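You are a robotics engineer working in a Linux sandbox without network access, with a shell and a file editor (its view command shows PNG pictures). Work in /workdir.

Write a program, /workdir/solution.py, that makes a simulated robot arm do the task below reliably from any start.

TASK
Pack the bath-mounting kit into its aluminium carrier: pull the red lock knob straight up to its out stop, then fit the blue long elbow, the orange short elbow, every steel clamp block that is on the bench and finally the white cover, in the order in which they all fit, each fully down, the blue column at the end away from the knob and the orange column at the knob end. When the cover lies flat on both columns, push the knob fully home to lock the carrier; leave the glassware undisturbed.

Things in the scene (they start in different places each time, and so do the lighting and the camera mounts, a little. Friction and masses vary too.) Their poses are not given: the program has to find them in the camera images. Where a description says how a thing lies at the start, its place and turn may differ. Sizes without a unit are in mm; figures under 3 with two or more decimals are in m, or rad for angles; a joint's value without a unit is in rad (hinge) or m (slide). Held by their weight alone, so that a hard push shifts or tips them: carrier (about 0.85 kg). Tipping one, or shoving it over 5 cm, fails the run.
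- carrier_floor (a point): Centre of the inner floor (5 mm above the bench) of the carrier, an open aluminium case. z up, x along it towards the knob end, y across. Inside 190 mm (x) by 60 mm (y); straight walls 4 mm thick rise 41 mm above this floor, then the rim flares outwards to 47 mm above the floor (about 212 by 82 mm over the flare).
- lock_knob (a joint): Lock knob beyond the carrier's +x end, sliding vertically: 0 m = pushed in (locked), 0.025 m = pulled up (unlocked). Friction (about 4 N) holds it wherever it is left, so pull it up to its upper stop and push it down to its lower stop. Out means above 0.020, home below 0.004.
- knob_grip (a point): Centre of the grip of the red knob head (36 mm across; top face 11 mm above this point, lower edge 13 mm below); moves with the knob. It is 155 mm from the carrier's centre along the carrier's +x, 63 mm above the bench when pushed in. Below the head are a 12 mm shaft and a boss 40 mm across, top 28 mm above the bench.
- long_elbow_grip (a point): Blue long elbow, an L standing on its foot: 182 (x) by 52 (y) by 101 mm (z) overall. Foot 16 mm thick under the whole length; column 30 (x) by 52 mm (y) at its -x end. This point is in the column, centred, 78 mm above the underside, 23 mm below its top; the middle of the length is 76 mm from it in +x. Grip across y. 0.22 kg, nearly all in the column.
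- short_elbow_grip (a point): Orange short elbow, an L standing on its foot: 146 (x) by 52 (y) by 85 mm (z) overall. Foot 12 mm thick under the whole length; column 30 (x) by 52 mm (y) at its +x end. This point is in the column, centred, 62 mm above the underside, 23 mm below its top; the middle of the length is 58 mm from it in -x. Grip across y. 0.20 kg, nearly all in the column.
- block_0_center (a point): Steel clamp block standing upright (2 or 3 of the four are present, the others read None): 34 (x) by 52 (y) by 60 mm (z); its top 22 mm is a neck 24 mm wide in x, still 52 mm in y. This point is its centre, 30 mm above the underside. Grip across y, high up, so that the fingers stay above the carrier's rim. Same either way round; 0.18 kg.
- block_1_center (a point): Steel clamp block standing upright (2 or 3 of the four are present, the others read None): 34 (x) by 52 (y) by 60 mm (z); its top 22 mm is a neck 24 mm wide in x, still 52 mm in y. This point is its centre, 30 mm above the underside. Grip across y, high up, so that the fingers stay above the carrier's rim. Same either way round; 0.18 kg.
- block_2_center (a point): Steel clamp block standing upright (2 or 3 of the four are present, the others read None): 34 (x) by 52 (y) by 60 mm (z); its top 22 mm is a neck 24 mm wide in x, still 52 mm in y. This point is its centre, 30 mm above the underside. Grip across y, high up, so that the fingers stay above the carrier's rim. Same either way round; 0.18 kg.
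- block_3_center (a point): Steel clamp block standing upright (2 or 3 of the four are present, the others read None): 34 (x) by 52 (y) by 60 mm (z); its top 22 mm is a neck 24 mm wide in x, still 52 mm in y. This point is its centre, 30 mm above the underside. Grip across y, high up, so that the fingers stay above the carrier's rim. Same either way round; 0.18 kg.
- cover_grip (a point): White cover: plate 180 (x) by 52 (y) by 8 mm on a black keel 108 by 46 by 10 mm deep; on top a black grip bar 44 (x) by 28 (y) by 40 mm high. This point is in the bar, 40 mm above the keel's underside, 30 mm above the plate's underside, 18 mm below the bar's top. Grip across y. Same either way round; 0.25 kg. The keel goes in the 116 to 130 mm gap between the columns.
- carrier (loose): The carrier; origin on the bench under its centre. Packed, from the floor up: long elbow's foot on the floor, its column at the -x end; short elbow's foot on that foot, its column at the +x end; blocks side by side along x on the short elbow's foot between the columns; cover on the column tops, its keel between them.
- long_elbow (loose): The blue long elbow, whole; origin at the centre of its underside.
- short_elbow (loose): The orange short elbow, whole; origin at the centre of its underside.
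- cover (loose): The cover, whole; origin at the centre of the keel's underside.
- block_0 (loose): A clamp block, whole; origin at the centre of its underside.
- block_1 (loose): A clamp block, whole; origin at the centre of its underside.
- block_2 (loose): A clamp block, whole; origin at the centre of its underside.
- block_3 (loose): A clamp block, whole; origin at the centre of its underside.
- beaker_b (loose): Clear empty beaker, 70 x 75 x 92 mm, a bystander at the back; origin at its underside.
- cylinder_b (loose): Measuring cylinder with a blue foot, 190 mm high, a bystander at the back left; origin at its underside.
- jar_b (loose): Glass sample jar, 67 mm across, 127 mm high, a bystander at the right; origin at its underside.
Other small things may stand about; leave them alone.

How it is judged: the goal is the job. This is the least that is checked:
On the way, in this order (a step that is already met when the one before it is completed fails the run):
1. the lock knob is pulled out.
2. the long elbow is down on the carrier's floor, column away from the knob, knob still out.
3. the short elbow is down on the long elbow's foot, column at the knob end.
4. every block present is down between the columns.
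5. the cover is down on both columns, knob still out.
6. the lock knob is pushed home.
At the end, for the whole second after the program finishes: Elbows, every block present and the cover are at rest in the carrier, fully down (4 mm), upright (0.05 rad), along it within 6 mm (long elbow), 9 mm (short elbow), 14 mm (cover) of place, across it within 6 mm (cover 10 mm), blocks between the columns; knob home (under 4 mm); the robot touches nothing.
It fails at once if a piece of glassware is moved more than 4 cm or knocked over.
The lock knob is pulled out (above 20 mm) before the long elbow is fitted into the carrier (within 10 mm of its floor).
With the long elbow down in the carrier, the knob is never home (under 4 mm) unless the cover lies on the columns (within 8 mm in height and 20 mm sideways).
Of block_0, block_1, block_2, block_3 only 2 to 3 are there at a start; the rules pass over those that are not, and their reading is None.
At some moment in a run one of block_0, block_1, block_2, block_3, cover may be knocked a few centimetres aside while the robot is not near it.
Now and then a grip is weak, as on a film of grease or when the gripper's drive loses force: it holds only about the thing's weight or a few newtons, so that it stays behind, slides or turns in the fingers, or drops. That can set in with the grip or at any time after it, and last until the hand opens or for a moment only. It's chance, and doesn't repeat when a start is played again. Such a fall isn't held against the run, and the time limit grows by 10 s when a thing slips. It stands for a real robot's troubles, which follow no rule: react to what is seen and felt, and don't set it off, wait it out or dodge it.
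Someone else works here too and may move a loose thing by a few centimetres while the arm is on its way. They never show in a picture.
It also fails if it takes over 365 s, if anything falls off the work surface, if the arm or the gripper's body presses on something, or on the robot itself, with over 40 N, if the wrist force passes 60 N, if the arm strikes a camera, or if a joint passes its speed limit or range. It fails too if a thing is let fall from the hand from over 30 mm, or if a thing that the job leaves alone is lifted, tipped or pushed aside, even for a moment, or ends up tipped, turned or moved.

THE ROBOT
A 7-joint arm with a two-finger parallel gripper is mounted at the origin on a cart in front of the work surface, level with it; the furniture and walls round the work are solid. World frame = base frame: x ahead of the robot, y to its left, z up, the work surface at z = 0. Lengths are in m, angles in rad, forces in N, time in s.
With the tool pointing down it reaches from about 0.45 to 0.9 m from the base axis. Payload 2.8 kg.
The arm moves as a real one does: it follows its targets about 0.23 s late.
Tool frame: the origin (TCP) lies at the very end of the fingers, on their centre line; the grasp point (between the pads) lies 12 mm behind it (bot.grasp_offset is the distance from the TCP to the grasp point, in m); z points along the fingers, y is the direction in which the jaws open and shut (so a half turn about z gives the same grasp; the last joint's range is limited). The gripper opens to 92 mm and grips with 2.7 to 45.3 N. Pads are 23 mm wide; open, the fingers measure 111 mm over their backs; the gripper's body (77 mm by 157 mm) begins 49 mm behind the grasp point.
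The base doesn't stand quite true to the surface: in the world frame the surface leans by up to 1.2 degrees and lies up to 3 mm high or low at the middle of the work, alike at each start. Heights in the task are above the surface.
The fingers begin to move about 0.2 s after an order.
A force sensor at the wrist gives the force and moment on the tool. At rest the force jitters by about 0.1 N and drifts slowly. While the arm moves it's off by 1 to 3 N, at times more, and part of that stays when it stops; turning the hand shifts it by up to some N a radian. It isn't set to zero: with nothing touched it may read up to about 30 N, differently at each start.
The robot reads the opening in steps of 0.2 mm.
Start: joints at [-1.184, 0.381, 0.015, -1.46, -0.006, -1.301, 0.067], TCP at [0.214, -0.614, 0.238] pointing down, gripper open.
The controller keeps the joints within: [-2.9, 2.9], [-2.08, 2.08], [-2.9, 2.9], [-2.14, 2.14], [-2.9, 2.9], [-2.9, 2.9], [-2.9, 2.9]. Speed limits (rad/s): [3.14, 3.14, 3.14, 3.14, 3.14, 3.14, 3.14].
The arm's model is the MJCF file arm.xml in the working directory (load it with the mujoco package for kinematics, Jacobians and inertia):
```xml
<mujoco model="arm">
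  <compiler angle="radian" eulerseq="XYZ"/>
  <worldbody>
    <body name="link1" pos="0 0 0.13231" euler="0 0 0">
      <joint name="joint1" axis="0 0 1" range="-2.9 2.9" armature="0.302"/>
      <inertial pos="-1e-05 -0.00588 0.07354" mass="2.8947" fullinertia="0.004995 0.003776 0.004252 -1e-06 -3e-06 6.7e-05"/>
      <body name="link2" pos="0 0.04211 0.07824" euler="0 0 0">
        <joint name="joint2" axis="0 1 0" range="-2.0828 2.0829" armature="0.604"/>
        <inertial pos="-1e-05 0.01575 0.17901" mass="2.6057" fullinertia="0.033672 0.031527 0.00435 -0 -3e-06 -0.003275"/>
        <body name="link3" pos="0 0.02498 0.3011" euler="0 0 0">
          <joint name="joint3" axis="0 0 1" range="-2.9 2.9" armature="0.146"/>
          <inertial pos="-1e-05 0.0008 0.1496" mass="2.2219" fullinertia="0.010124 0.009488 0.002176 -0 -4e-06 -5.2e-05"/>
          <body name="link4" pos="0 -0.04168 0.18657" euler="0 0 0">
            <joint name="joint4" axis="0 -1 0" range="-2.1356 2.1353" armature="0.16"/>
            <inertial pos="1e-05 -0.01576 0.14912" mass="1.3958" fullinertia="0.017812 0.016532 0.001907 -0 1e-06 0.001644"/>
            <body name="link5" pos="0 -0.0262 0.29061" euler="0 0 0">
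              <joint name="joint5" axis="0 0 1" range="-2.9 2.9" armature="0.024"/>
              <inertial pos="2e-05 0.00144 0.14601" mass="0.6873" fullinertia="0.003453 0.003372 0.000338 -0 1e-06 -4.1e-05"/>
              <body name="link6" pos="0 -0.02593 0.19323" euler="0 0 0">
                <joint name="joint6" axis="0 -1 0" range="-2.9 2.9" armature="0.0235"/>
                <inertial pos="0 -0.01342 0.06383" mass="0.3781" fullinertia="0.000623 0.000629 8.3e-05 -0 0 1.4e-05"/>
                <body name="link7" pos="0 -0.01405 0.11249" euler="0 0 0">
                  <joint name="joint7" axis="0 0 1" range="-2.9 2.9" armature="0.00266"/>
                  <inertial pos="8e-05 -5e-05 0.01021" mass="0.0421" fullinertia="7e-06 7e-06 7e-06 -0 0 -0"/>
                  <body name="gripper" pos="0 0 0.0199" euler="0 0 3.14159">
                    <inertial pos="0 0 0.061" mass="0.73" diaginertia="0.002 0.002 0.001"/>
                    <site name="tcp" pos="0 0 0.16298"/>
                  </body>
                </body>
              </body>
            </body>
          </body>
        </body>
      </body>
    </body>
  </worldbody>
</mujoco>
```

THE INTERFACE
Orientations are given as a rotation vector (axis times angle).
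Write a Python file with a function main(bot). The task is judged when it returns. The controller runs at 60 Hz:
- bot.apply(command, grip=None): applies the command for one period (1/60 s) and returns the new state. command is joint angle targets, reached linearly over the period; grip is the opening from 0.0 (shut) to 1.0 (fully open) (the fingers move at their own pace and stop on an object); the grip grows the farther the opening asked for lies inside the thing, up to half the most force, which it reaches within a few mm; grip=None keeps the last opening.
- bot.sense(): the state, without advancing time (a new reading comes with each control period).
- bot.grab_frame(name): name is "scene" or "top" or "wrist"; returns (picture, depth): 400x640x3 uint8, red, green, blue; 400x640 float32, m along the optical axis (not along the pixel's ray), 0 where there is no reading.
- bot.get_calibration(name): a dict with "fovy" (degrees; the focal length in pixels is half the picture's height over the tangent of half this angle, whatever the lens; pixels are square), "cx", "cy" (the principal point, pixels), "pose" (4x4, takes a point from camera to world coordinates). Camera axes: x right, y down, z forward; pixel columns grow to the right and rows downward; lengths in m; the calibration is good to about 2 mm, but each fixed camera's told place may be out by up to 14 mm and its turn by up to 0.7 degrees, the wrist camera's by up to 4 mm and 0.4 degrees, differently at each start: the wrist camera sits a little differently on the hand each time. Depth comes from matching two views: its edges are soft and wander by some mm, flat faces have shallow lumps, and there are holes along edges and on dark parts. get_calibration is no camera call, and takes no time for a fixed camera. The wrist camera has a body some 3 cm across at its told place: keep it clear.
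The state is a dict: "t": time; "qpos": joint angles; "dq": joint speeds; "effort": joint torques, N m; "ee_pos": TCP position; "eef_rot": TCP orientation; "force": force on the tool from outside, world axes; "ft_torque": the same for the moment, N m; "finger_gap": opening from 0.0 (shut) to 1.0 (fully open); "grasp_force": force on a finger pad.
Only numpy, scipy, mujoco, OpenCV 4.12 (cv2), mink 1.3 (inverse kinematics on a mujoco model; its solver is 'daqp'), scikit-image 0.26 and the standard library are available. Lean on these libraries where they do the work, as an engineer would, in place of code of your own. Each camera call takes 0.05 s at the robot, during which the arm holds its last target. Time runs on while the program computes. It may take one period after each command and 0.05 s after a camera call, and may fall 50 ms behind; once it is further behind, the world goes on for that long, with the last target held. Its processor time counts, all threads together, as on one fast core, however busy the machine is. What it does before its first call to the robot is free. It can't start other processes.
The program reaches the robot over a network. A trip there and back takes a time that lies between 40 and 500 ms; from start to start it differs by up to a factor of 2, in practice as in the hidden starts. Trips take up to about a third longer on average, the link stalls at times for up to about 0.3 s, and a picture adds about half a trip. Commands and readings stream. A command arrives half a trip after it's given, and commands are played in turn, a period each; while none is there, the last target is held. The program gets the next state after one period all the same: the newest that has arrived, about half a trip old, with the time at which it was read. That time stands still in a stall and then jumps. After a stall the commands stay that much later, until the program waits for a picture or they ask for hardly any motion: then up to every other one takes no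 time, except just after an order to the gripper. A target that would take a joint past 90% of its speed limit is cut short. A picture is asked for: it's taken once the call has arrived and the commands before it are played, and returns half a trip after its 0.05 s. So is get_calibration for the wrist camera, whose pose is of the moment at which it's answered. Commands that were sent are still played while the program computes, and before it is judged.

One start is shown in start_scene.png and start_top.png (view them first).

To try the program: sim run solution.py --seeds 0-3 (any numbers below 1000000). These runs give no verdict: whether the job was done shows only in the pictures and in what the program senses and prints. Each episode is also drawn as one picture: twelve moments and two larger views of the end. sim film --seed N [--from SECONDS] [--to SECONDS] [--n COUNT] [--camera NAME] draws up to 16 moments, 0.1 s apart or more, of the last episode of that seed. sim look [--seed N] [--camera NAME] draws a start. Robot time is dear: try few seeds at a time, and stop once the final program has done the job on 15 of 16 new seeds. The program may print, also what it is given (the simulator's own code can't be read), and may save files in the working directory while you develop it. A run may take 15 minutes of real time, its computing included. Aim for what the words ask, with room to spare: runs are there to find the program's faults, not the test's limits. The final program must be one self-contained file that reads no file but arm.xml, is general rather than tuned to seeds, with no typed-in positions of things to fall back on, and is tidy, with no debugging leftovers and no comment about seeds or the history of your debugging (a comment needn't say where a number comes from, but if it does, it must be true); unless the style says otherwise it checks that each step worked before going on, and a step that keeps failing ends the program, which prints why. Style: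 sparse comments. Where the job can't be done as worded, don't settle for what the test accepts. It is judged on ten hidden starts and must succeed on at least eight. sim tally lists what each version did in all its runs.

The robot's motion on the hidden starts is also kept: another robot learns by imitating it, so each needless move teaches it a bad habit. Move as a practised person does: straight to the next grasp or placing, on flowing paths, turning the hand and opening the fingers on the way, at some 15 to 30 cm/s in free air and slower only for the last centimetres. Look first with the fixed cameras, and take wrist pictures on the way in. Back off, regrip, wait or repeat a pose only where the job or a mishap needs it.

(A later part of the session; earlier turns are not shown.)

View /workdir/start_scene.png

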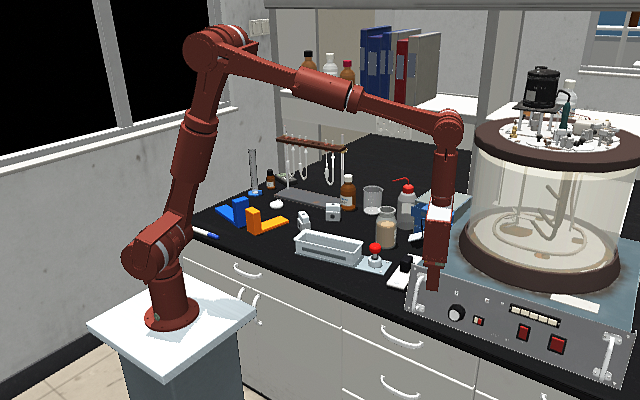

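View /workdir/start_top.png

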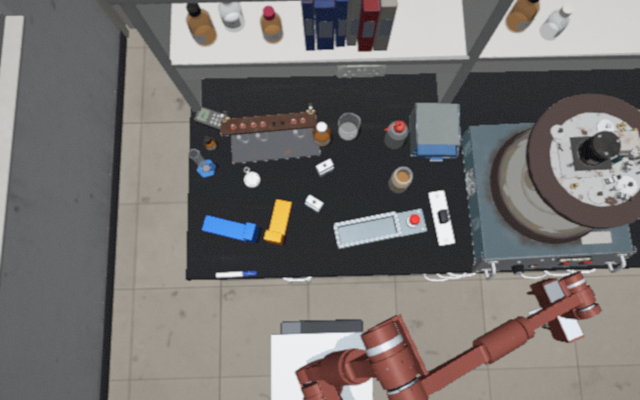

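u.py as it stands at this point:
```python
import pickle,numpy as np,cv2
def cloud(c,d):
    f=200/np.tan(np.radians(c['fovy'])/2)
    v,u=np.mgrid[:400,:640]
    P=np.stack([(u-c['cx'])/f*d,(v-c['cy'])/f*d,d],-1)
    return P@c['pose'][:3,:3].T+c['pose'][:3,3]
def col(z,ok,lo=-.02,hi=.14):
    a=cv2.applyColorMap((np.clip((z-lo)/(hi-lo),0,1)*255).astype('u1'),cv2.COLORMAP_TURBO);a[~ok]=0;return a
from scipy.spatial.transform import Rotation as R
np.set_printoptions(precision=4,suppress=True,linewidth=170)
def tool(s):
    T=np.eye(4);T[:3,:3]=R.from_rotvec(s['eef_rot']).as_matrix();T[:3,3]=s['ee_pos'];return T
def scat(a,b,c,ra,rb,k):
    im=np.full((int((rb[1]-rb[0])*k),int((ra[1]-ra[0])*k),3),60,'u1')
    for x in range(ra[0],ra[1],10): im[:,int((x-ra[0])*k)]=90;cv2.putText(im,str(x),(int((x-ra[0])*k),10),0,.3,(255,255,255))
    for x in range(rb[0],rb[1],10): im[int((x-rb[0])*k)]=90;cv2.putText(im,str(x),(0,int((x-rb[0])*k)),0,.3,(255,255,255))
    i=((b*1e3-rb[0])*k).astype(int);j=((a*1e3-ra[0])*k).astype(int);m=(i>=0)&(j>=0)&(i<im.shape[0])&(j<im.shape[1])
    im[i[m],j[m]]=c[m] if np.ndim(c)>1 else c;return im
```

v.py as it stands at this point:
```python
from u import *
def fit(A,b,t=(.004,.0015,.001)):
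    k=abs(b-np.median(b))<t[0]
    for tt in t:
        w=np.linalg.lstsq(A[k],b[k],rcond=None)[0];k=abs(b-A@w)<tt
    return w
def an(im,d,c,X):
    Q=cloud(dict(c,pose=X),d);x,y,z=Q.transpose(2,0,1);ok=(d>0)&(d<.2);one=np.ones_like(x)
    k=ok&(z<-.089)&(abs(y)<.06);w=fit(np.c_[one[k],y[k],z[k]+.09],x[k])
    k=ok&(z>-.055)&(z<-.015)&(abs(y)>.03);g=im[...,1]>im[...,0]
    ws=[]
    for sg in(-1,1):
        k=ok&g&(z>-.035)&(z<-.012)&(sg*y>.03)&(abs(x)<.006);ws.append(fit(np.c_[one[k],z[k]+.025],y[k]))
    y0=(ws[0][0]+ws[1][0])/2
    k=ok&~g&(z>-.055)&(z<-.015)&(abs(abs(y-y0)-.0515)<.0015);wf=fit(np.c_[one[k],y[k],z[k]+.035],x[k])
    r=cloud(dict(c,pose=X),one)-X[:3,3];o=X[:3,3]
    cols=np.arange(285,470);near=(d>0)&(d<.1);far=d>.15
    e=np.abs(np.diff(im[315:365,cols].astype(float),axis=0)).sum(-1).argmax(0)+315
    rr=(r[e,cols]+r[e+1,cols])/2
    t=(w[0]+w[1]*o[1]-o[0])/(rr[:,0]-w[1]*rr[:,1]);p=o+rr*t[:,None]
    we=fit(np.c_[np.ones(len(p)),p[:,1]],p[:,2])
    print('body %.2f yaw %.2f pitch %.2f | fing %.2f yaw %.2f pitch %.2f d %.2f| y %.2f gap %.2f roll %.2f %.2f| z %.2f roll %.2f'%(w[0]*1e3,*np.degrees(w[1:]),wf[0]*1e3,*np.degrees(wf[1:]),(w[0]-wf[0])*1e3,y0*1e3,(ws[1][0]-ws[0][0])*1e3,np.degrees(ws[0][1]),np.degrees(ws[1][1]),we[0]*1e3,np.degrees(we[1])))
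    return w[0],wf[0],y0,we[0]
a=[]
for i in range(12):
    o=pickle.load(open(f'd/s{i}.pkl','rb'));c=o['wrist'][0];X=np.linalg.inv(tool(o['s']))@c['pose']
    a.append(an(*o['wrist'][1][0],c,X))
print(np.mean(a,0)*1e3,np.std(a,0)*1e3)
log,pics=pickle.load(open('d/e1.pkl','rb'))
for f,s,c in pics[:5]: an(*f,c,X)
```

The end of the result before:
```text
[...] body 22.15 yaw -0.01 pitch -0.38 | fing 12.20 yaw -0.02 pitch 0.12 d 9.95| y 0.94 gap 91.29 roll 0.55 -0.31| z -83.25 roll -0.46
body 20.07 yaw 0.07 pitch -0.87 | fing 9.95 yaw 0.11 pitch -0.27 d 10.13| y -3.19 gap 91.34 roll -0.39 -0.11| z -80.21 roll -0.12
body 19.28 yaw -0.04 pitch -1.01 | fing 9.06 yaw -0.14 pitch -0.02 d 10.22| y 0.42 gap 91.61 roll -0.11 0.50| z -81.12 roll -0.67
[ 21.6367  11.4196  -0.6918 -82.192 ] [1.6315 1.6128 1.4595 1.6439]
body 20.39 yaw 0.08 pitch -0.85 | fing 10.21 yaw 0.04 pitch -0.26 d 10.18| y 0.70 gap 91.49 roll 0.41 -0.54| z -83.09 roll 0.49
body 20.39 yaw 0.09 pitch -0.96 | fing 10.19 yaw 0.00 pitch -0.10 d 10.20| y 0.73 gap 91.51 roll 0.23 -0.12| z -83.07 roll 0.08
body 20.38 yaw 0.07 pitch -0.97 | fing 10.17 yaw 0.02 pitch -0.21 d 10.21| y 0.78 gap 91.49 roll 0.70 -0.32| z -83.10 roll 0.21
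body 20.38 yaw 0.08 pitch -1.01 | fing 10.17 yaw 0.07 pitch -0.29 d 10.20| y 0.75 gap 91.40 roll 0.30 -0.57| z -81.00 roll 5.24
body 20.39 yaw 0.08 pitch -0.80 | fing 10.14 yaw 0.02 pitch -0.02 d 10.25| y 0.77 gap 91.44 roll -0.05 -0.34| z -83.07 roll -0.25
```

```bash
cd /workdir; cat > v.py <<'E'
from u import *
log,pics=pickle.load(open('d/e1.pkl','rb'))
A=[];Cc=[]
for n in (0,1,2):
    (im,d),s,c=pics[n];P=cloud(c,cv2.medianBlur(d,3));k=(d>0)&(abs(P[...,2])<.015)&(im.max(-1)<70)
    M=np.dstack([P[...,0],P[...,1],np.ones_like(d)])
    for t in(.004,.002,.002):
        w=np.linalg.lstsq(M[k],P[k][:,2],rcond=None)[0];r=P[...,2]-M@w;k=k&(abs(r)<t)
    P[...,2]=r
    m=((abs(r-.05)<.005)&(im.min(-1)>90)&(d>0)).astype('u1');_,l,st,_=cv2.connectedComponentsWithStats(m);k=l==1+st[1:,4].argmax()
    (cx,cy),(a,b),an=cv2.minAreaRect((P[k][:,:2]*1e3).astype('f4'));print(cx,cy,a,b,an)
    an=np.radians(an+(90 if b>a else 0));
    if np.sin(an)>0: an+=np.pi
    Q=(P[d>0]-[cx/1e3,cy/1e3,0])@R.from_euler('z',an).as_matrix();A.append(Q);Cc.append(im[d>0][:,::-1])
Q=np.vstack(A);C=np.vstack(Cc);W=np.array([255]*3)
k=abs(Q[:,1])<.006;a=scat(Q[k,0],-Q[k,2],W,(-120,200),(-80,10),6)
k=abs(Q[:,0])<.07;b=scat(Q[k,1],-Q[k,2],W,(-60,60),(-60,10),8)
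k=abs(Q[:,0]-.155)<.02;b=np.hstack([b,scat(Q[k,1],-Q[k,2],W,(-60,60),(-80,-10),8)])
o=np.argsort(Q[:,2]);c=scat(Q[o,0],Q[o,1],C[o],(-120,200),(-50,50),2)
im=pics[2][0][0][...,::-1];im2=pics[4][0][0][...,::-1]
cv2.imwrite('a.png',np.vstack([a,b,cv2.resize(c,None,fx=3,fy=3,interpolation=0)]))
E
python v.py
cat > w.py <<'E'
from u import *
import mujoco,mink
from scipy.optimize import least_squares
m=mujoco.MjModel.from_xml_path('arm.xml');d=mujoco.MjData(m)
for q3 in(-1.2,-.9,-.6,-.3,0,.3,.6,.9,1.2):
    def f(x):
        d.qpos[:]=[x[0],x[1],q3,-2.11,x[2],x[3],0];mujoco.mj_kinematics(m,d);p=d.site_xpos[0];z=d.site_xmat[0].reshape(3,3)[:,2]
        return [p[1],p[2]-.06,z[0],z[1]]
    x=least_squares(f,[0,.2,0,-.8]).x;f(x);print(q3,x,d.site_xpos[0],d.xpos[4])
log,pics=pickle.load(open('d/e1.pkl','rb'))
from scipy.signal import lsim
L=log[:300];q=np.array([l[1] for l in L]);t=np.array([l[3]['t'] for l in L]);y=np.array([l[3]['qpos'] for l in L]);T=np.arange(300)/60
for j in(0,1,3,5,6):
    def f(x):
        o=lsim(([1],[x[1],x[0],1]),q[:,j]-q[0,j],T)[1];return np.interp(t-x[2],T,o)+q[0,j]-y[:,j]
    r=least_squares(f,[.15,.004,.15]);print(j,r.x,abs(r.fun).max())
E
python w.py
```

View /workdir/a.png

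```text
560.6748657226562 -146.37222290039062 205.37783813476562 81.2311019897461 79.80619049072266
561.1241455078125 -143.48025512695312 213.99082946777344 81.11925506591797 79.6603775024414
561.38134765625 -141.25262451171875 217.25042724609375 82.53590393066406 79.99223327636719
-1.2 [ 1.111   0.6164  0.7378 -0.9289] [0.382 0.    0.06 ] [0.0644 0.2473 0.6309]
-0.9 [ 0.9158  0.3848  0.4106 -0.8283] [ 0.3993 -0.      0.06  ] [0.0604 0.1463 0.6748]
-0.6 [ 0.6509  0.2828  0.2196 -0.8084] [ 0.4176 -0.      0.06  ] [0.0705 0.0948 0.6854]
-0.3 [ 0.3693  0.2354  0.0954 -0.8086] [ 0.4375 -0.      0.06  ] [0.085  0.0622 0.6876]
0 [ 0.089   0.2157  0.     -0.8159] [0.4586 0.     0.06  ] [0.1017 0.0346 0.6869]
0.3 [-0.1831  0.215  -0.0857 -0.8277] [0.48 0.   0.06] [0.1191 0.0057 0.6844]
0.6 [-0.4442  0.233  -0.175  -0.8459] [0.5004 0.     0.06  ] [ 0.1364 -0.0287  0.6796]
0.9 [-0.6911  0.2775 -0.283  -0.8764] [0.5189 0.     0.06  ] [ 0.1534 -0.0734  0.6706]
1.2 [-0.9159  0.3733 -0.4352 -0.9379] [0.5351 0.     0.06  ] [ 0.1716 -0.1381  0.6505]
0 [0.1016 0.0008 0.243 ] 0.01369447780662969
1 [0.1664 0.0066 0.1822] 0.0027802977805682083
3 [0.2035 0.0123 0.15  ] 0.003913914875406599
5 [0.1451 0.0038 0.2   ] 0.001810468313242941
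6 [0.2003 0.0122 0.1471] 0.004685447398248124
scipy/optimize/_lsq/trf.py:527: RuntimeWarning: overflow encountered in dot
  cost_new = 0.5 * np.dot(f_new, f_new)
```

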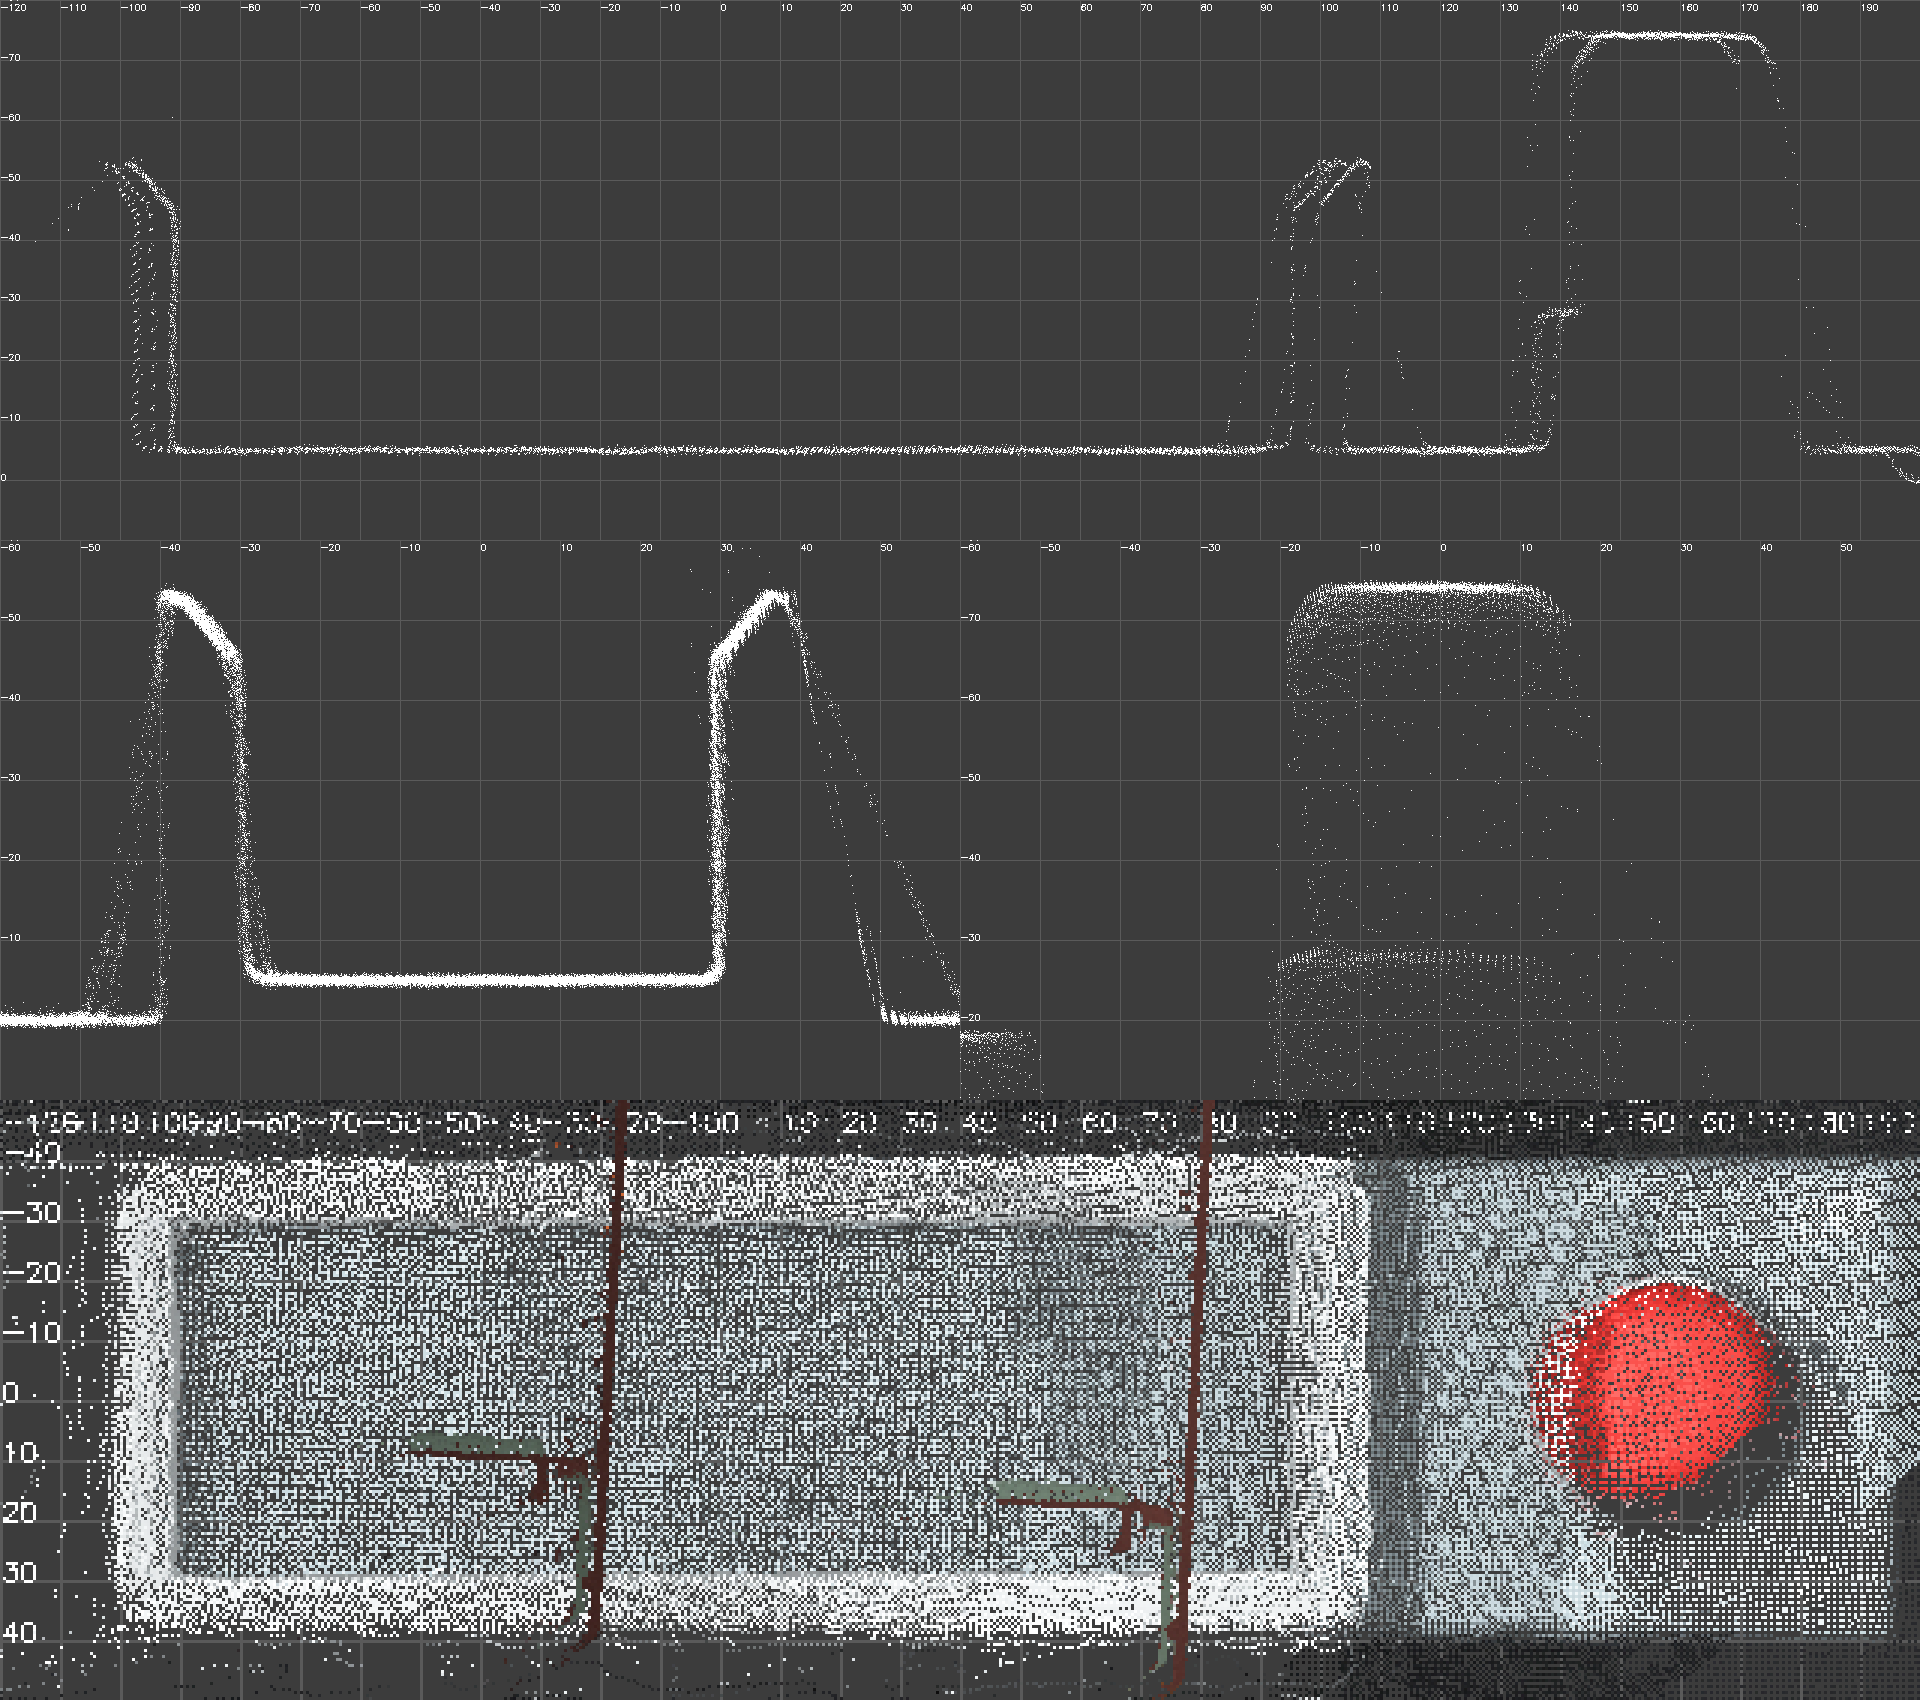

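```bash
cd /workdir; cat > solution.py <<'E'
"""Packs the bath-mounting kit into its carrier. Poses are 4x4, in a frame whose z = 0 is the bench."""
import itertools
from dataclasses import dataclass

import cv2
import mink
import mujoco
import numpy as np
from scipy import ndimage
from scipy.spatial import cKDTree
from scipy.spatial.transform import Rotation

cv2.setNumThreads(1)

RATE = 60
FAST, MEDIUM, SLOW, CREEP = 0.27, 0.16, 0.06, 0.025
TURN_RATE = 1.5
SWIVEL = -0.65  # joint 3; lets the hand come closer to the base
PAD = 0.0115
JAW = 0.092
FIRM, LIGHT = 0.008, 0.0016  # how far inside a thing the opening is asked for
KNOB_X, KNOB_TOP, KNOB_WIDTH, KNOB_TRAVEL = 0.155, 0.074, 0.036, 0.025
RIM = 0.053
TRIES = 6
ANY, BLUE, ORANGE, RED, PALE = 1, 2, 4, 8, 16
DOWN = np.diag([1.0, -1.0, -1.0, 1.0])
inv, norm = np.linalg.inv, np.linalg.norm


class Failure(Exception):
    pass


# ---------------------------------------------------------------- geometry

def pose(x=0.0, y=0.0, z=0.0, yaw=0.0, roll=0.0, pitch=0.0):
    v = np.stack(np.broadcast_arrays(x, y, z, yaw, roll, pitch), -1).astype(float)
    T = np.zeros(v.shape[:-1] + (4, 4))
    T[..., :3, :3] = Rotation.from_euler("ZXY", v[..., 3:]).as_matrix()
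    T[..., :3, 3] = v[..., :3]
    T[..., 3, 3] = 1
    return T


def pose_grid(**axes):
    return pose(**{k: g.ravel() for k, g in zip(axes, np.meshgrid(*axes.values()))})


def coords(T):
    return np.r_[T[:3, 3], Rotation.from_matrix(T[:3, :3]).as_euler("ZXY")]


def span(half, count):
    return np.linspace(-half, half, count)


def apply(T, points):
    return points @ T[:3, :3].T + T[:3, 3]


def wrap(angle):
    return (angle + np.pi) % (2 * np.pi) - np.pi


def heading(T):
    return np.arctan2(T[1, 0], T[0, 0])


def lean(T):
    return np.arccos(np.clip(T[2, 2], -1, 1))


def levelled(T):
    return pose(*T[:3, 3], heading(T))


def at_height(T, z):
    return pose(z=z - T[2, 3]) @ T


def box_distance(boxes, points):
    best = np.full(len(points), np.inf)
    for lo, hi in boxes:
        q = np.maximum(lo - points, points - hi)
        out = np.maximum(q, 0)
        inside = np.minimum(np.maximum(np.maximum(q[:, 0], q[:, 1]), q[:, 2]), 0)
        best = np.minimum(best, np.sqrt(np.einsum("ij,ij->i", out, out)) + inside)
    return best


def hidden(boxes, T, eye, points):
    """Which points the boxes, placed at T, hide from the eye."""
    eye = apply(inv(T), eye)
    rays = apply(inv(T), points) - eye + 1e-9
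    t = (boxes[:, :, None] - eye) / rays
    enter, leave = t.min(1).max(-1), t.max(1).min(-1)
    return ((enter < leave) & (enter < 0.98) & (enter > 0)).any(0)


def thin(points, cell):
    keys = np.floor(points / cell).astype(np.int64) @ [1 << 40, 1 << 20, 1]
    return points[np.unique(keys, return_index=True)[1]]


def trimmed_fit(A, b, limits):
    keep = np.abs(b - np.median(b)) < limits[0]
    for limit in limits[1:]:
        w = np.linalg.lstsq(A[keep], b[keep], rcond=None)[0]
        keep = np.abs(b - A @ w) < limit
    return w, keep


def plane_frame(slope_x, slope_y, height):
    return pose(z=height, roll=slope_y, pitch=-slope_x)


def boxes_mm(*extents):
    return np.array(extents, float).reshape(-1, 3, 2).transpose(0, 2, 1) / 1000


def hand_boxes(opening):
    """Fingers, body, camera and wrist in the tool frame."""
    g = opening * 500
    return boxes_mm((-12, 12, g, g + 10, -70, 0), (-12, 12, -g - 10, -g, -70, 0),
                    (-39, 39, -79, 79, -230, -60), (39, 98, -45, 45, -230, -124),
                    (-75, 75, -75, 75, -380, -230))


class Shape:
    """A union of boxes, with sample points on its faces and edges."""

    def __init__(self, name, extents, colours, step, grip=None, widths=None, two_way=False):
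        self.name, self.boxes, self.colour, self.step = name, boxes_mm(*extents), colours[0], step
        self.grip, self.widths, self.two_way = grip, widths, two_way
        self.top = self.boxes[:, 1, 2].max()
        self.faces, self.samples, edges = [], np.zeros((0, 7)), []
        axes = np.eye(3)
        for (lo, hi), colour in zip(self.boxes, colours):
            mid, half = (lo + hi) / 2, np.diag(hi - lo) / 2
            for i, j, k in ((0, 1, 2), (1, 2, 0), (2, 0, 1)):
                for a in (-1, 1):
                    self.add_face(mid + a * half[i], a * half[j], half[k], colour)
                    for b, t in itertools.product((-1, 1), self.ticks(half[k], step * 0.6)):
                        edges.append([mid + a * half[i] + b * half[j] + t, axes[k], a * axes[i], b * axes[j]])
        e = np.array(edges)
        convex = [box_distance(self.boxes, e[:, 0] + s * (e[:, 2] - e[:, 3])) > 1e-4 for s in (-5e-4, 5e-4)]
        self.edges = e[convex[0] & convex[1]]
        self.skin = thin(np.vstack([e[:, 0], self.samples[:, :3]]), 0.007)

    @staticmethod
    def ticks(half, step):
        size = norm(half)
        reach = max(size - 0.0025, 0)
        return np.outer(span(reach, int(np.ceil(2 * reach / step - 1e-6)) + 1), half / size)

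    def add_face(self, centre, u, v, colour):
        normal = np.cross(u, v) / norm(np.cross(u, v))
        p = (centre + self.ticks(u, self.step)[:, None] + self.ticks(v, self.step)).reshape(-1, 3)
        p = p[box_distance(self.boxes, p + 0.001 * normal) > 0]
        self.samples = np.vstack([self.samples, np.c_[p, np.tile([*normal, colour], (len(p), 1))]])
        if len(p):
            self.faces.append((centre, u, v, normal))


def carrier_shape():
    shape = Shape("carrier", [(-99, 195, -38, 38, 0, 5), (-99, 99, 30, 34, 5, 45), (-99, 99, -34, -30, 5, 45),
                              (-99, -95, -30, 30, 5, 45), (95, 99, -30, 30, 5, 45)], [PALE] * 5, 0.016)
    s = shape.samples
    inner = (np.abs(s[:, 0]) < 0.0951) & (np.abs(s[:, 1]) < 0.0301) & (s[:, 5] > -0.5)
    shape.samples = s[inner | ((s[:, 0] > 0.11) & (s[:, 5] > 0.5))]
    shape.step, lips = 0.006, []
    for quarter in range(4):
        R = pose(yaw=quarter * np.pi / 2)[:3, :3]
        out, along = (0.030, 0.095) if quarter % 2 else (0.095, 0.030)
        shape.add_face(R @ [out + 0.0035, 0, 0.049], R @ [0.0035, 0, 0.0035], R @ [0, along, 0], PALE)
        lips.append(R @ [out + 0.01, 0, RIM] + shape.ticks(R @ [0, along + 0.012, 0], 0.006))
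    shape.edges = shape.edges[:0]
    shape.rim = np.vstack(lips)
    shape.skin = np.vstack([shape.skin, shape.rim])
    shape.walls = shape.boxes
    shape.boxes = np.vstack([shape.boxes, boxes_mm(
        (-105, 105, 31, 40, 45, 53), (-105, 105, -40, -31, 45, 53), (-105, -96, -40, 40, 45, 53),
        (96, 105, -40, 40, 45, 53), (135, 175, -20, 20, 5, 99))])
    return shape


LONG = Shape("long elbow", [(-91, 91, -26, 26, 0, 16), (-91, -61, -26, 26, 16, 101)], [BLUE] * 2, 0.012,
             grip=(-0.076, 0, 0.076), widths=(0.052, 0.030))
SHORT = Shape("short elbow", [(-73, 73, -26, 26, 0, 12), (43, 73, -26, 26, 12, 85)], [ORANGE] * 2, 0.011,
              grip=(0.058, 0, 0.060), widths=(0.052, 0.030))
BLOCK = Shape("block", [(-17, 17, -26, 26, 0, 38), (-12, 12, -26, 26, 38, 60)], [PALE] * 2, 0.008,
              grip=(0, 0, 0.041), widths=(0.052, 0.034), two_way=True)
COVER = Shape("cover", [(-90, 90, -26, 26, 10, 18), (-54, 54, -23, 23, 0, 10), (-22, 22, -14, 14, 18, 58)],
              [PALE, ANY, ANY], 0.011, grip=(0, 0, 0.039), widths=(0.028, 0.044), two_way=True)
KNOB = Shape("knob", [(-18, 18, -18, 18, -24, 0)], [RED], 0.012)
CARRIER = carrier_shape()


@dataclass(eq=False)
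class Part:
    shape: Shape
    pose: np.ndarray
    seat: np.ndarray = None  # pose in the carrier's frame once packed
    lost: bool = False


@dataclass
class Grip:
    tool: np.ndarray  # in the part's frame
    width: float
    opening: float
    direct: bool  # the part can go into the carrier without a regrip


# ---------------------------------------------------------------- vision

class View:
    """One colour and depth picture, against which shapes are matched."""

    def __init__(self, frame, calibration, camera):
        self.rgb, depth = frame
        self.depth = cv2.medianBlur(depth, 3)
        rows, cols = depth.shape
        self.focal = rows / 2 / np.tan(np.radians(calibration["fovy"]) / 2)
        self.centre = np.array([calibration["cx"], calibration["cy"]], np.float32)
        v, u = np.indices((rows, cols), np.float32)
        scale = self.depth / np.float32(self.focal)
        self.local = cv2.merge([(u - self.centre[0]) * scale, (v - self.centre[1]) * scale, self.depth])
        h, s, value = cv2.split(cv2.cvtColor(self.rgb, cv2.COLOR_RGB2HSV))
        vivid = (s > 70) & (value > 60)
        self.dark = value < 80
        self.colours = np.full((rows, cols), ANY, np.uint8)
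        for bit, mask in ((BLUE, vivid & (h > 88) & (h < 120)), (ORANGE, vivid & (h > 8) & (h < 33)),
                          (RED, (s > 110) & (value > 80) & ((h < 7) | (h > 172))),
                          (PALE, (s <= 70) & (value > 60))):
            self.colours += mask * np.uint8(bit)
        self.place(camera)

    def place(self, camera):
        self.camera = camera
        self.points = cv2.transform(self.local, camera[:3])

    def bench_plane(self, limits):
        """Slopes and height of the bench, and the points on it."""
        p = self.points[::3, ::3][(self.dark & (self.depth > 0))[::3, ::3]].astype(float)
        p = p[(np.abs(p[:, 2]) < 2 * limits[0]) & (p[:, 0] < 0.9) & (np.abs(p[:, 1]) < 0.5)]
        if len(p) < 500:
            return None, p
        w, keep = trimmed_fit(np.c_[p[:, :2], np.ones(len(p))], p[:, 2], limits)
        return w, p[keep]

    def solid(self, jump):
        """Pixels away from holes and from depth edges."""
        spread = cv2.morphologyEx(self.depth, cv2.MORPH_GRADIENT, np.ones((3, 3), np.uint8))
        return (self.depth > 0) & (spread < jump)

    def project(self, local):
        return local[..., :2] * (np.float32(self.focal) / np.maximum(local[..., 2:], 0.01)) + self.centre

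    def pixel(self, uv):
        rows, cols = self.depth.shape
        u, v = (uv[..., 0] + 0.5).astype(np.int32), (uv[..., 1] + 0.5).astype(np.int32)
        inside = (u > 0) & (u < cols) & (v > 0) & (v < rows)
        return (v * cols + u) * inside, inside

    def agreement(self, shape, poses, tolerance, stride=1):
        """For each pose, the shares of the facing surface that the picture bears out and belies."""
        M = (inv(self.camera) @ poses).astype(np.float32)
        s = shape.samples[::stride].astype(np.float32)
        turn = M[:, :3, :3].reshape(-1, 3)
        p = (turn @ s[:, :3].T).reshape(len(M), 3, -1) + M[:, :3, 3:]
        n = (turn @ s[:, 3:6].T).reshape(p.shape)
        facing = np.clip(-np.einsum("ijk,ijk->ik", p, n) / p[:, 2], 0, 1)
        index, inside = self.pixel(self.project(p.transpose(0, 2, 1)))
        depth = self.depth.ravel()[index]
        beyond = (depth - p[:, 2]) * np.maximum(facing, 0.4)
        seen = inside & (depth > 0) & (beyond > -tolerance)
        match = seen & (beyond < tolerance) & (self.colours.ravel()[index] & s[:, 6].astype(np.uint8) > 0)
        total = facing.sum(1) + 1e-6
        return (facing * match).sum(1) / total, (facing * (seen & ~match)).sum(1) / total

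    def score(self, shape, poses, tolerance, stride=1):
        match, miss = self.agreement(shape, poses, tolerance, stride)
        return match - miss

    def best(self, shape, poses, tolerance, stride=1):
        return poses[self.score(shape, poses, tolerance, stride).argmax()]

    def shows(self, shape, T, least=0.3):
        match, miss = self.agreement(shape, T[None], 0.003)
        return match[0] > least and miss[0] < 0.25 * match[0]

    def settle(self, shape, T, tolerance):
        """Pattern search over place and heading."""
        size = np.abs(shape.samples[:, :2]).max()
        for step in (0.006, 0.004, 0.003, 0.002):
            moves = pose_grid(x=[0, -step, step], y=[0, -step, step], yaw=[0, -step / size, step / size])
            T = self.best(shape, T @ moves, max(tolerance, step))
        return T

    def standing(self, shape, region, tolerance):
        """Candidate upright poses on the bench, best first."""
        p = self.points[(np.abs(self.points[..., 2] - shape.top) < tolerance) & (self.depth > 0)
                        & (self.colours & int(shape.samples[-1, 6]) > 0)]
        p = thin(p[region(p)] * [1, 1, 0], 0.009)
        if not len(p):
            return np.zeros((0, 4, 4))
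        yaws = np.arange(0, np.pi if shape.two_way else 2 * np.pi, 0.26 if shape is BLOCK else 0.15)
        turns = pose(yaw=yaws) @ pose(x=-shape.grip[0])
        poses = (pose(*p.T)[:, None] @ turns).reshape(-1, 4, 4)
        poses = poses[np.argsort(-self.score(shape, poses, tolerance, 7))[:50 + len(poses) // 20]]
        return poses[np.argsort(-self.score(shape, poses, tolerance))]

    def face_terms(self, shape, M, gate):
        p, n = apply(M, shape.samples[:, :3]), shape.samples[:, 3:6] @ M[:3, :3].T
        index, inside = self.pixel(self.project(p))
        q = self.local.reshape(-1, 3)[index]
        error = ((q - p) * n).sum(1)
        ok = inside & (q[:, 2] > 0) & (np.abs(error) < gate) & ((p * n).sum(1) < -0.22 * norm(p, axis=1))
        ok &= self.colours.ravel()[index] & shape.samples[:, 6].astype(np.uint8) > 0
        return p[ok], n[ok], error[ok]

    def outline_terms(self, shape, M):
        p = apply(M, shape.edges[:, 0])
        along, n1, n2 = (shape.edges[:, i] @ M[:3, :3].T for i in (1, 2, 3))
        n = np.cross(p, along)
        n *= (np.where((n * (n1 + n2)).sum(1) > 0, 1, -1) / norm(n, axis=1))[:, None]
        uv, out = self.project(p), n[:, :2] / norm(n[:, :2], axis=1, keepdims=True)
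        (within, ok), (without, inside) = self.pixel(uv - 4 * out), self.pixel(uv + 5 * out)
        a, b = self.local.reshape(-1, 3)[within], self.local.reshape(-1, 3)[without]
        ok &= inside & ((p * n1).sum(1) * (p * n2).sum(1) < 0) & (self.colours.ravel()[within] & shape.colour > 0)
        ok &= (box_distance(shape.boxes, apply(inv(M), a)) < 0.005) & ((b[:, 2] > p[:, 2] - 0.006) | (b[:, 2] == 0))
        ok &= box_distance(shape.boxes, apply(inv(M), b)) > 0.002
        if not ok.any():
            return p[ok], n[ok], np.zeros(0)
        p, n, steps = p[ok], n[ok], span(5, 21)
        line = (uv[ok, None] + steps[:, None] * out[ok, None]).astype(np.float32)
        profile = np.sqrt(cv2.remap(self.rgb, line, None, cv2.INTER_LINEAR).astype(float))
        change = norm(profile[:, 2:] - profile[:, :-2], axis=2)
        peak = change ** 2 * (np.abs(np.arange(19) - change.argmax(1)[:, None]) <= 2)
        shift = peak @ steps[1:-1] / (peak.sum(1) + 1e-9)
        ok = change.max(1) > 1.5
        return p[ok], n[ok], (shift * p[:, 2] / self.focal * norm(n[:, :2], axis=1))[ok]

    def refine(self, shape, T, free=(0, 1, 2, 3, 4, 5)):
        """Fits faces to the depth and outlines to the colour edges, over the shape's own free axes."""
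        free = list(free)
        for gate in (0.006, 0.005, 0.004, 0.003, 0.002, 0.002):
            M = inv(self.camera) @ T
            terms = zip(self.face_terms(shape, M, gate), self.outline_terms(shape, M))
            p, n, error = (np.concatenate(t) for t in terms)
            p, n = apply(inv(M), p), n @ M[:3, :3]
            J = np.c_[n, np.cross(p, n) / 0.05][:, free]
            weighted = J.T / (1 + (error / (gate / 3)) ** 2)
            step = np.zeros(6)
            step[free] = np.linalg.solve(weighted @ J + 0.2 * np.eye(len(free)), weighted @ error)
            T = T @ pose(*step[:3], *step[[5, 3, 4]] / 0.05)
        return T

    def tumbled(self, shape, mask):
        """Pose, in any attitude, of the shape that fills the mask; None if it doesn't fit."""
        smooth = cv2.blur(self.points, (5, 5))
        normals = np.cross(np.gradient(smooth, axis=0)[mask], np.gradient(smooth, axis=1)[mask])
        every = max(1, len(normals) // 600)
        p, normals = self.points[mask][::every].astype(float), normals[::every].astype(float)
        normals /= norm(normals, axis=1, keepdims=True) + 1e-12
        up = normals[normals @ normals[(normals @ normals.T > 0.97).sum(1).argmax()] > 0.95].mean(0)
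        up /= norm(up)
        flat = p[normals @ up > 0.9]
        level = np.abs((flat @ up)[:, None] - flat @ up) < 0.002
        anchor = pose(*flat[level[level.sum(1).argmax()]].mean(0))
        anchor[:3, :3] = Rotation.align_vectors([up], [[0, 0, 1]])[0].as_matrix()
        spins = anchor @ pose(yaw=np.arange(36) * np.pi / 18)

        def merit(T, tolerance):
            covered = np.abs(box_distance(shape.boxes, apply(inv(T), p))) < tolerance
            return covered.mean() - 2 * self.agreement(shape, T[None], tolerance)[1][0]

        guesses = []
        for centre, u, v, normal in shape.faces:
            face = pose(*centre)
            face[:3, :3] = np.c_[u / norm(u), v / norm(v), normal]
            slides = pose_grid(x=span(max(norm(u) / 2, 0.012), 5), y=span(max(norm(v) / 2, 0.012), 5)) @ inv(face)
            for quarter in np.split(spins, 4):
                guesses.append(self.best(shape, (quarter[:, None] @ slides).reshape(-1, 4, 4), 0.004, 3))
        guesses.sort(key=lambda T: -merit(T, 0.004))
        T = max((self.refine(shape, self.refine(shape, T)) for T in guesses[:10]), key=lambda T: merit(T, 0.002))
        return T if merit(T, 0.003) > 0.45 and self.shows(shape, T, 0.2) else None


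class WristCamera:
    """Takes wrist pictures, and from them keeps improving the camera's mount and the bench's plane."""

    def __init__(self, arm):
        self.arm = arm
        self.calibration = arm.bot.get_calibration("wrist")
        self.mount = inv(arm.world) @ self.calibration["pose"]
        self.tilt = np.eye(4)
        self.centred = False
        # unknowns: the bench's two slopes and height, the camera's two tilts
        self.rows, self.values = [np.diag([0.05, 0.05, 0.001, 0.15, 0.15])], [np.zeros(5)]

    def centre_on_hand(self, view):
        """Corrects the mount by where the open pads and the front of the gripper appear."""
        near = (view.depth > 0) & (view.depth < 0.19)
        x, y, z = apply(self.mount, view.local[near]).T
        front = (z < -0.089) & (np.abs(y) < 0.06)
        (offset, turn), _ = trimmed_fit(np.c_[np.ones(front.sum()), y[front]], x[front], (0.004, 0.0015, 0.001))
        offset -= 0.0217
        pads = (z > -0.035) & (z < -0.012) & (np.abs(x - offset) < 0.006) & (np.abs(y) < 0.06)
        middle = (np.median(y[pads & (y > 0.02)]) + np.median(y[pads & (y < -0.02)])) / 2
        if abs(offset) < 0.007 and abs(middle) < 0.007:
            self.mount = pose(yaw=turn) @ pose(-offset, -middle) @ self.mount
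        self.centred = True

    def level(self, view):
        w, p = view.bench_plane((0.012, 0.004, 0.0015, 0.0015))
        if len(p) < 2000:
            return
        tool = self.arm.world
        effect = np.array([[-tool[1, 0], -tool[1, 1]], [tool[0, 0], tool[0, 1]]])
        x, y, z = p.mean(0)
        self.rows += [np.c_[np.eye(2, 3), -effect], 2 * np.r_[x, y, 1, -([x, y] - tool[:2, 3]) @ effect][None]]
        self.values += [w[:2], [2 * z]]
        fit = np.linalg.lstsq(np.vstack(self.rows), np.concatenate(self.values), rcond=None)[0]
        self.arm.bench = plane_frame(*fit[:3])
        self.tilt = pose(z=-0.04, roll=fit[3], pitch=fit[4]) @ pose(z=0.04)

    def look(self, settle=0.3):
        self.arm.hold(settle)
        view = View(self.arm.bot.grab_frame("wrist"), self.calibration, self.arm.world @ self.mount)
        if not self.centred:
            self.centre_on_hand(view)
            view.place(self.arm.world @ self.mount)
        if lean(self.arm.pose @ DOWN) < 0.05:
            self.level(view)
        view.place(self.arm.pose @ self.tilt @ self.mount)
        return view


# ---------------------------------------------------------------- motion

class Arm:
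    def __init__(self, bot):
        model = mujoco.MjModel.from_xml_path("arm.xml")
        self.configuration = mink.Configuration(model)
        self.reach = mink.FrameTask("tcp", "site", position_cost=1.0, orientation_cost=0.3)
        self.posture = mink.PostureTask(model, cost=np.array([0, 0, 0.004, 0, 0, 0, 0]))
        self.limits = [mink.ConfigurationLimit(model, min_distance_from_limits=0.02)]
        self.bot = bot
        self.state = bot.sense()
        self.q = np.array(self.state["qpos"])
        self.swivel = self.q[2]
        self.configuration.update(self.q)
        self.world = self.configuration.get_transform_frame_to_world("tcp", "site").as_matrix()
        self.bench = np.eye(4)
        self.opening = JAW

    @property
    def pose(self):
        return inv(self.bench) @ self.world

    @property
    def position(self):
        return apply(inv(self.bench), self.state["ee_pos"])

    @property
    def gap(self):
        return self.state["finger_gap"] * JAW

    @staticmethod
    def vector(T):
        """Place, yaw, roll and pitch, with the yaw on the turn that the last joint can reach."""
        v = coords(T @ DOWN)
        bearing = np.arctan2(v[1], v[0])
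        v[3] = bearing + wrap(v[3] - bearing)
        return v

    @classmethod
    def can_turn_to(cls, T):
        v = cls.vector(T)
        return abs(v[3] - np.arctan2(v[1], v[0])) < 2.6

    def solve(self, q, world, swivel, iterations=2):
        self.configuration.update(q)
        self.reach.set_target(mink.SE3.from_matrix(world))
        self.posture.set_target(np.array([0, 0, swivel, 0, 0, 0, 0]))
        for _ in range(iterations):
            step = mink.solve_ik(self.configuration, [self.reach, self.posture], 1.0, "daqp",
                                 damping=1e-5, limits=self.limits)
            self.configuration.integrate_inplace(step, min(1.0, 0.3 / (np.abs(step).max() + 1e-9)))
        return self.configuration.q

    def can_follow(self, *poses):
        q, start = self.q, self.vector(self.pose)
        for goal in map(self.vector, poses):
            for v in np.linspace(start, goal, 13)[1:]:
                q = self.solve(q, self.bench @ pose(*v) @ DOWN, SWIVEL, 3)
                if norm(self.reach.compute_error(self.configuration)) > 0.004 or abs(q[2] - SWIVEL) > 0.6:
                    return False
                if abs(q[5]) < 0.25:
                    return False
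            start = goal
        return True

    def send(self):
        self.state = self.bot.apply(self.q, float(np.clip(self.opening / JAW, 0, 1)))

    def hold(self, seconds, until=None):
        for _ in range(round(seconds * RATE)):
            self.send()
            if until and until():
                return True
        return False

    def step(self, v):
        self.world = self.bench @ pose(*v[:6]) @ DOWN
        self.swivel = v[6]
        q = self.solve(self.q, self.world, self.swivel)
        for self.q in np.linspace(self.q, q, 2 + int(np.abs(q - self.q).max() * RATE / 2.4))[1:]:
            self.send()

    def move(self, legs, stop=None):
        """Flows through legs of (pose, speed[, opening]). Brakes and returns False once stop() holds."""
        knots, times, orders = [self.vector(self.pose)], [0.0], []
        for T, speed, *opening in legs:
            v = self.vector(T)
            change = v - knots[-1]
            orders += [(times[-1] + 24, o) for o in opening]
            turning = TURN_RATE * min(1, speed / MEDIUM)
            times.append(times[-1] + RATE * max(norm(change[:3]) / speed, norm(change[3:]) / turning, 1e-3))
            knots.append(v)
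        ticks = np.arange(-14, times[-1] + 15)
        path = [np.interp(ticks, times, column) for column in np.transpose(knots)]
        path.append(np.interp(ticks, [0, times[-1]], [self.swivel, SWIVEL]))
        window = np.hanning(29)
        path = ndimage.convolve1d(np.transpose(path), window / window.sum(), axis=0, mode="nearest")
        for i, v in enumerate(path):
            while orders and orders[0][0] <= i:
                self.opening = orders.pop(0)[1]
            self.step(v)
            if stop and stop():
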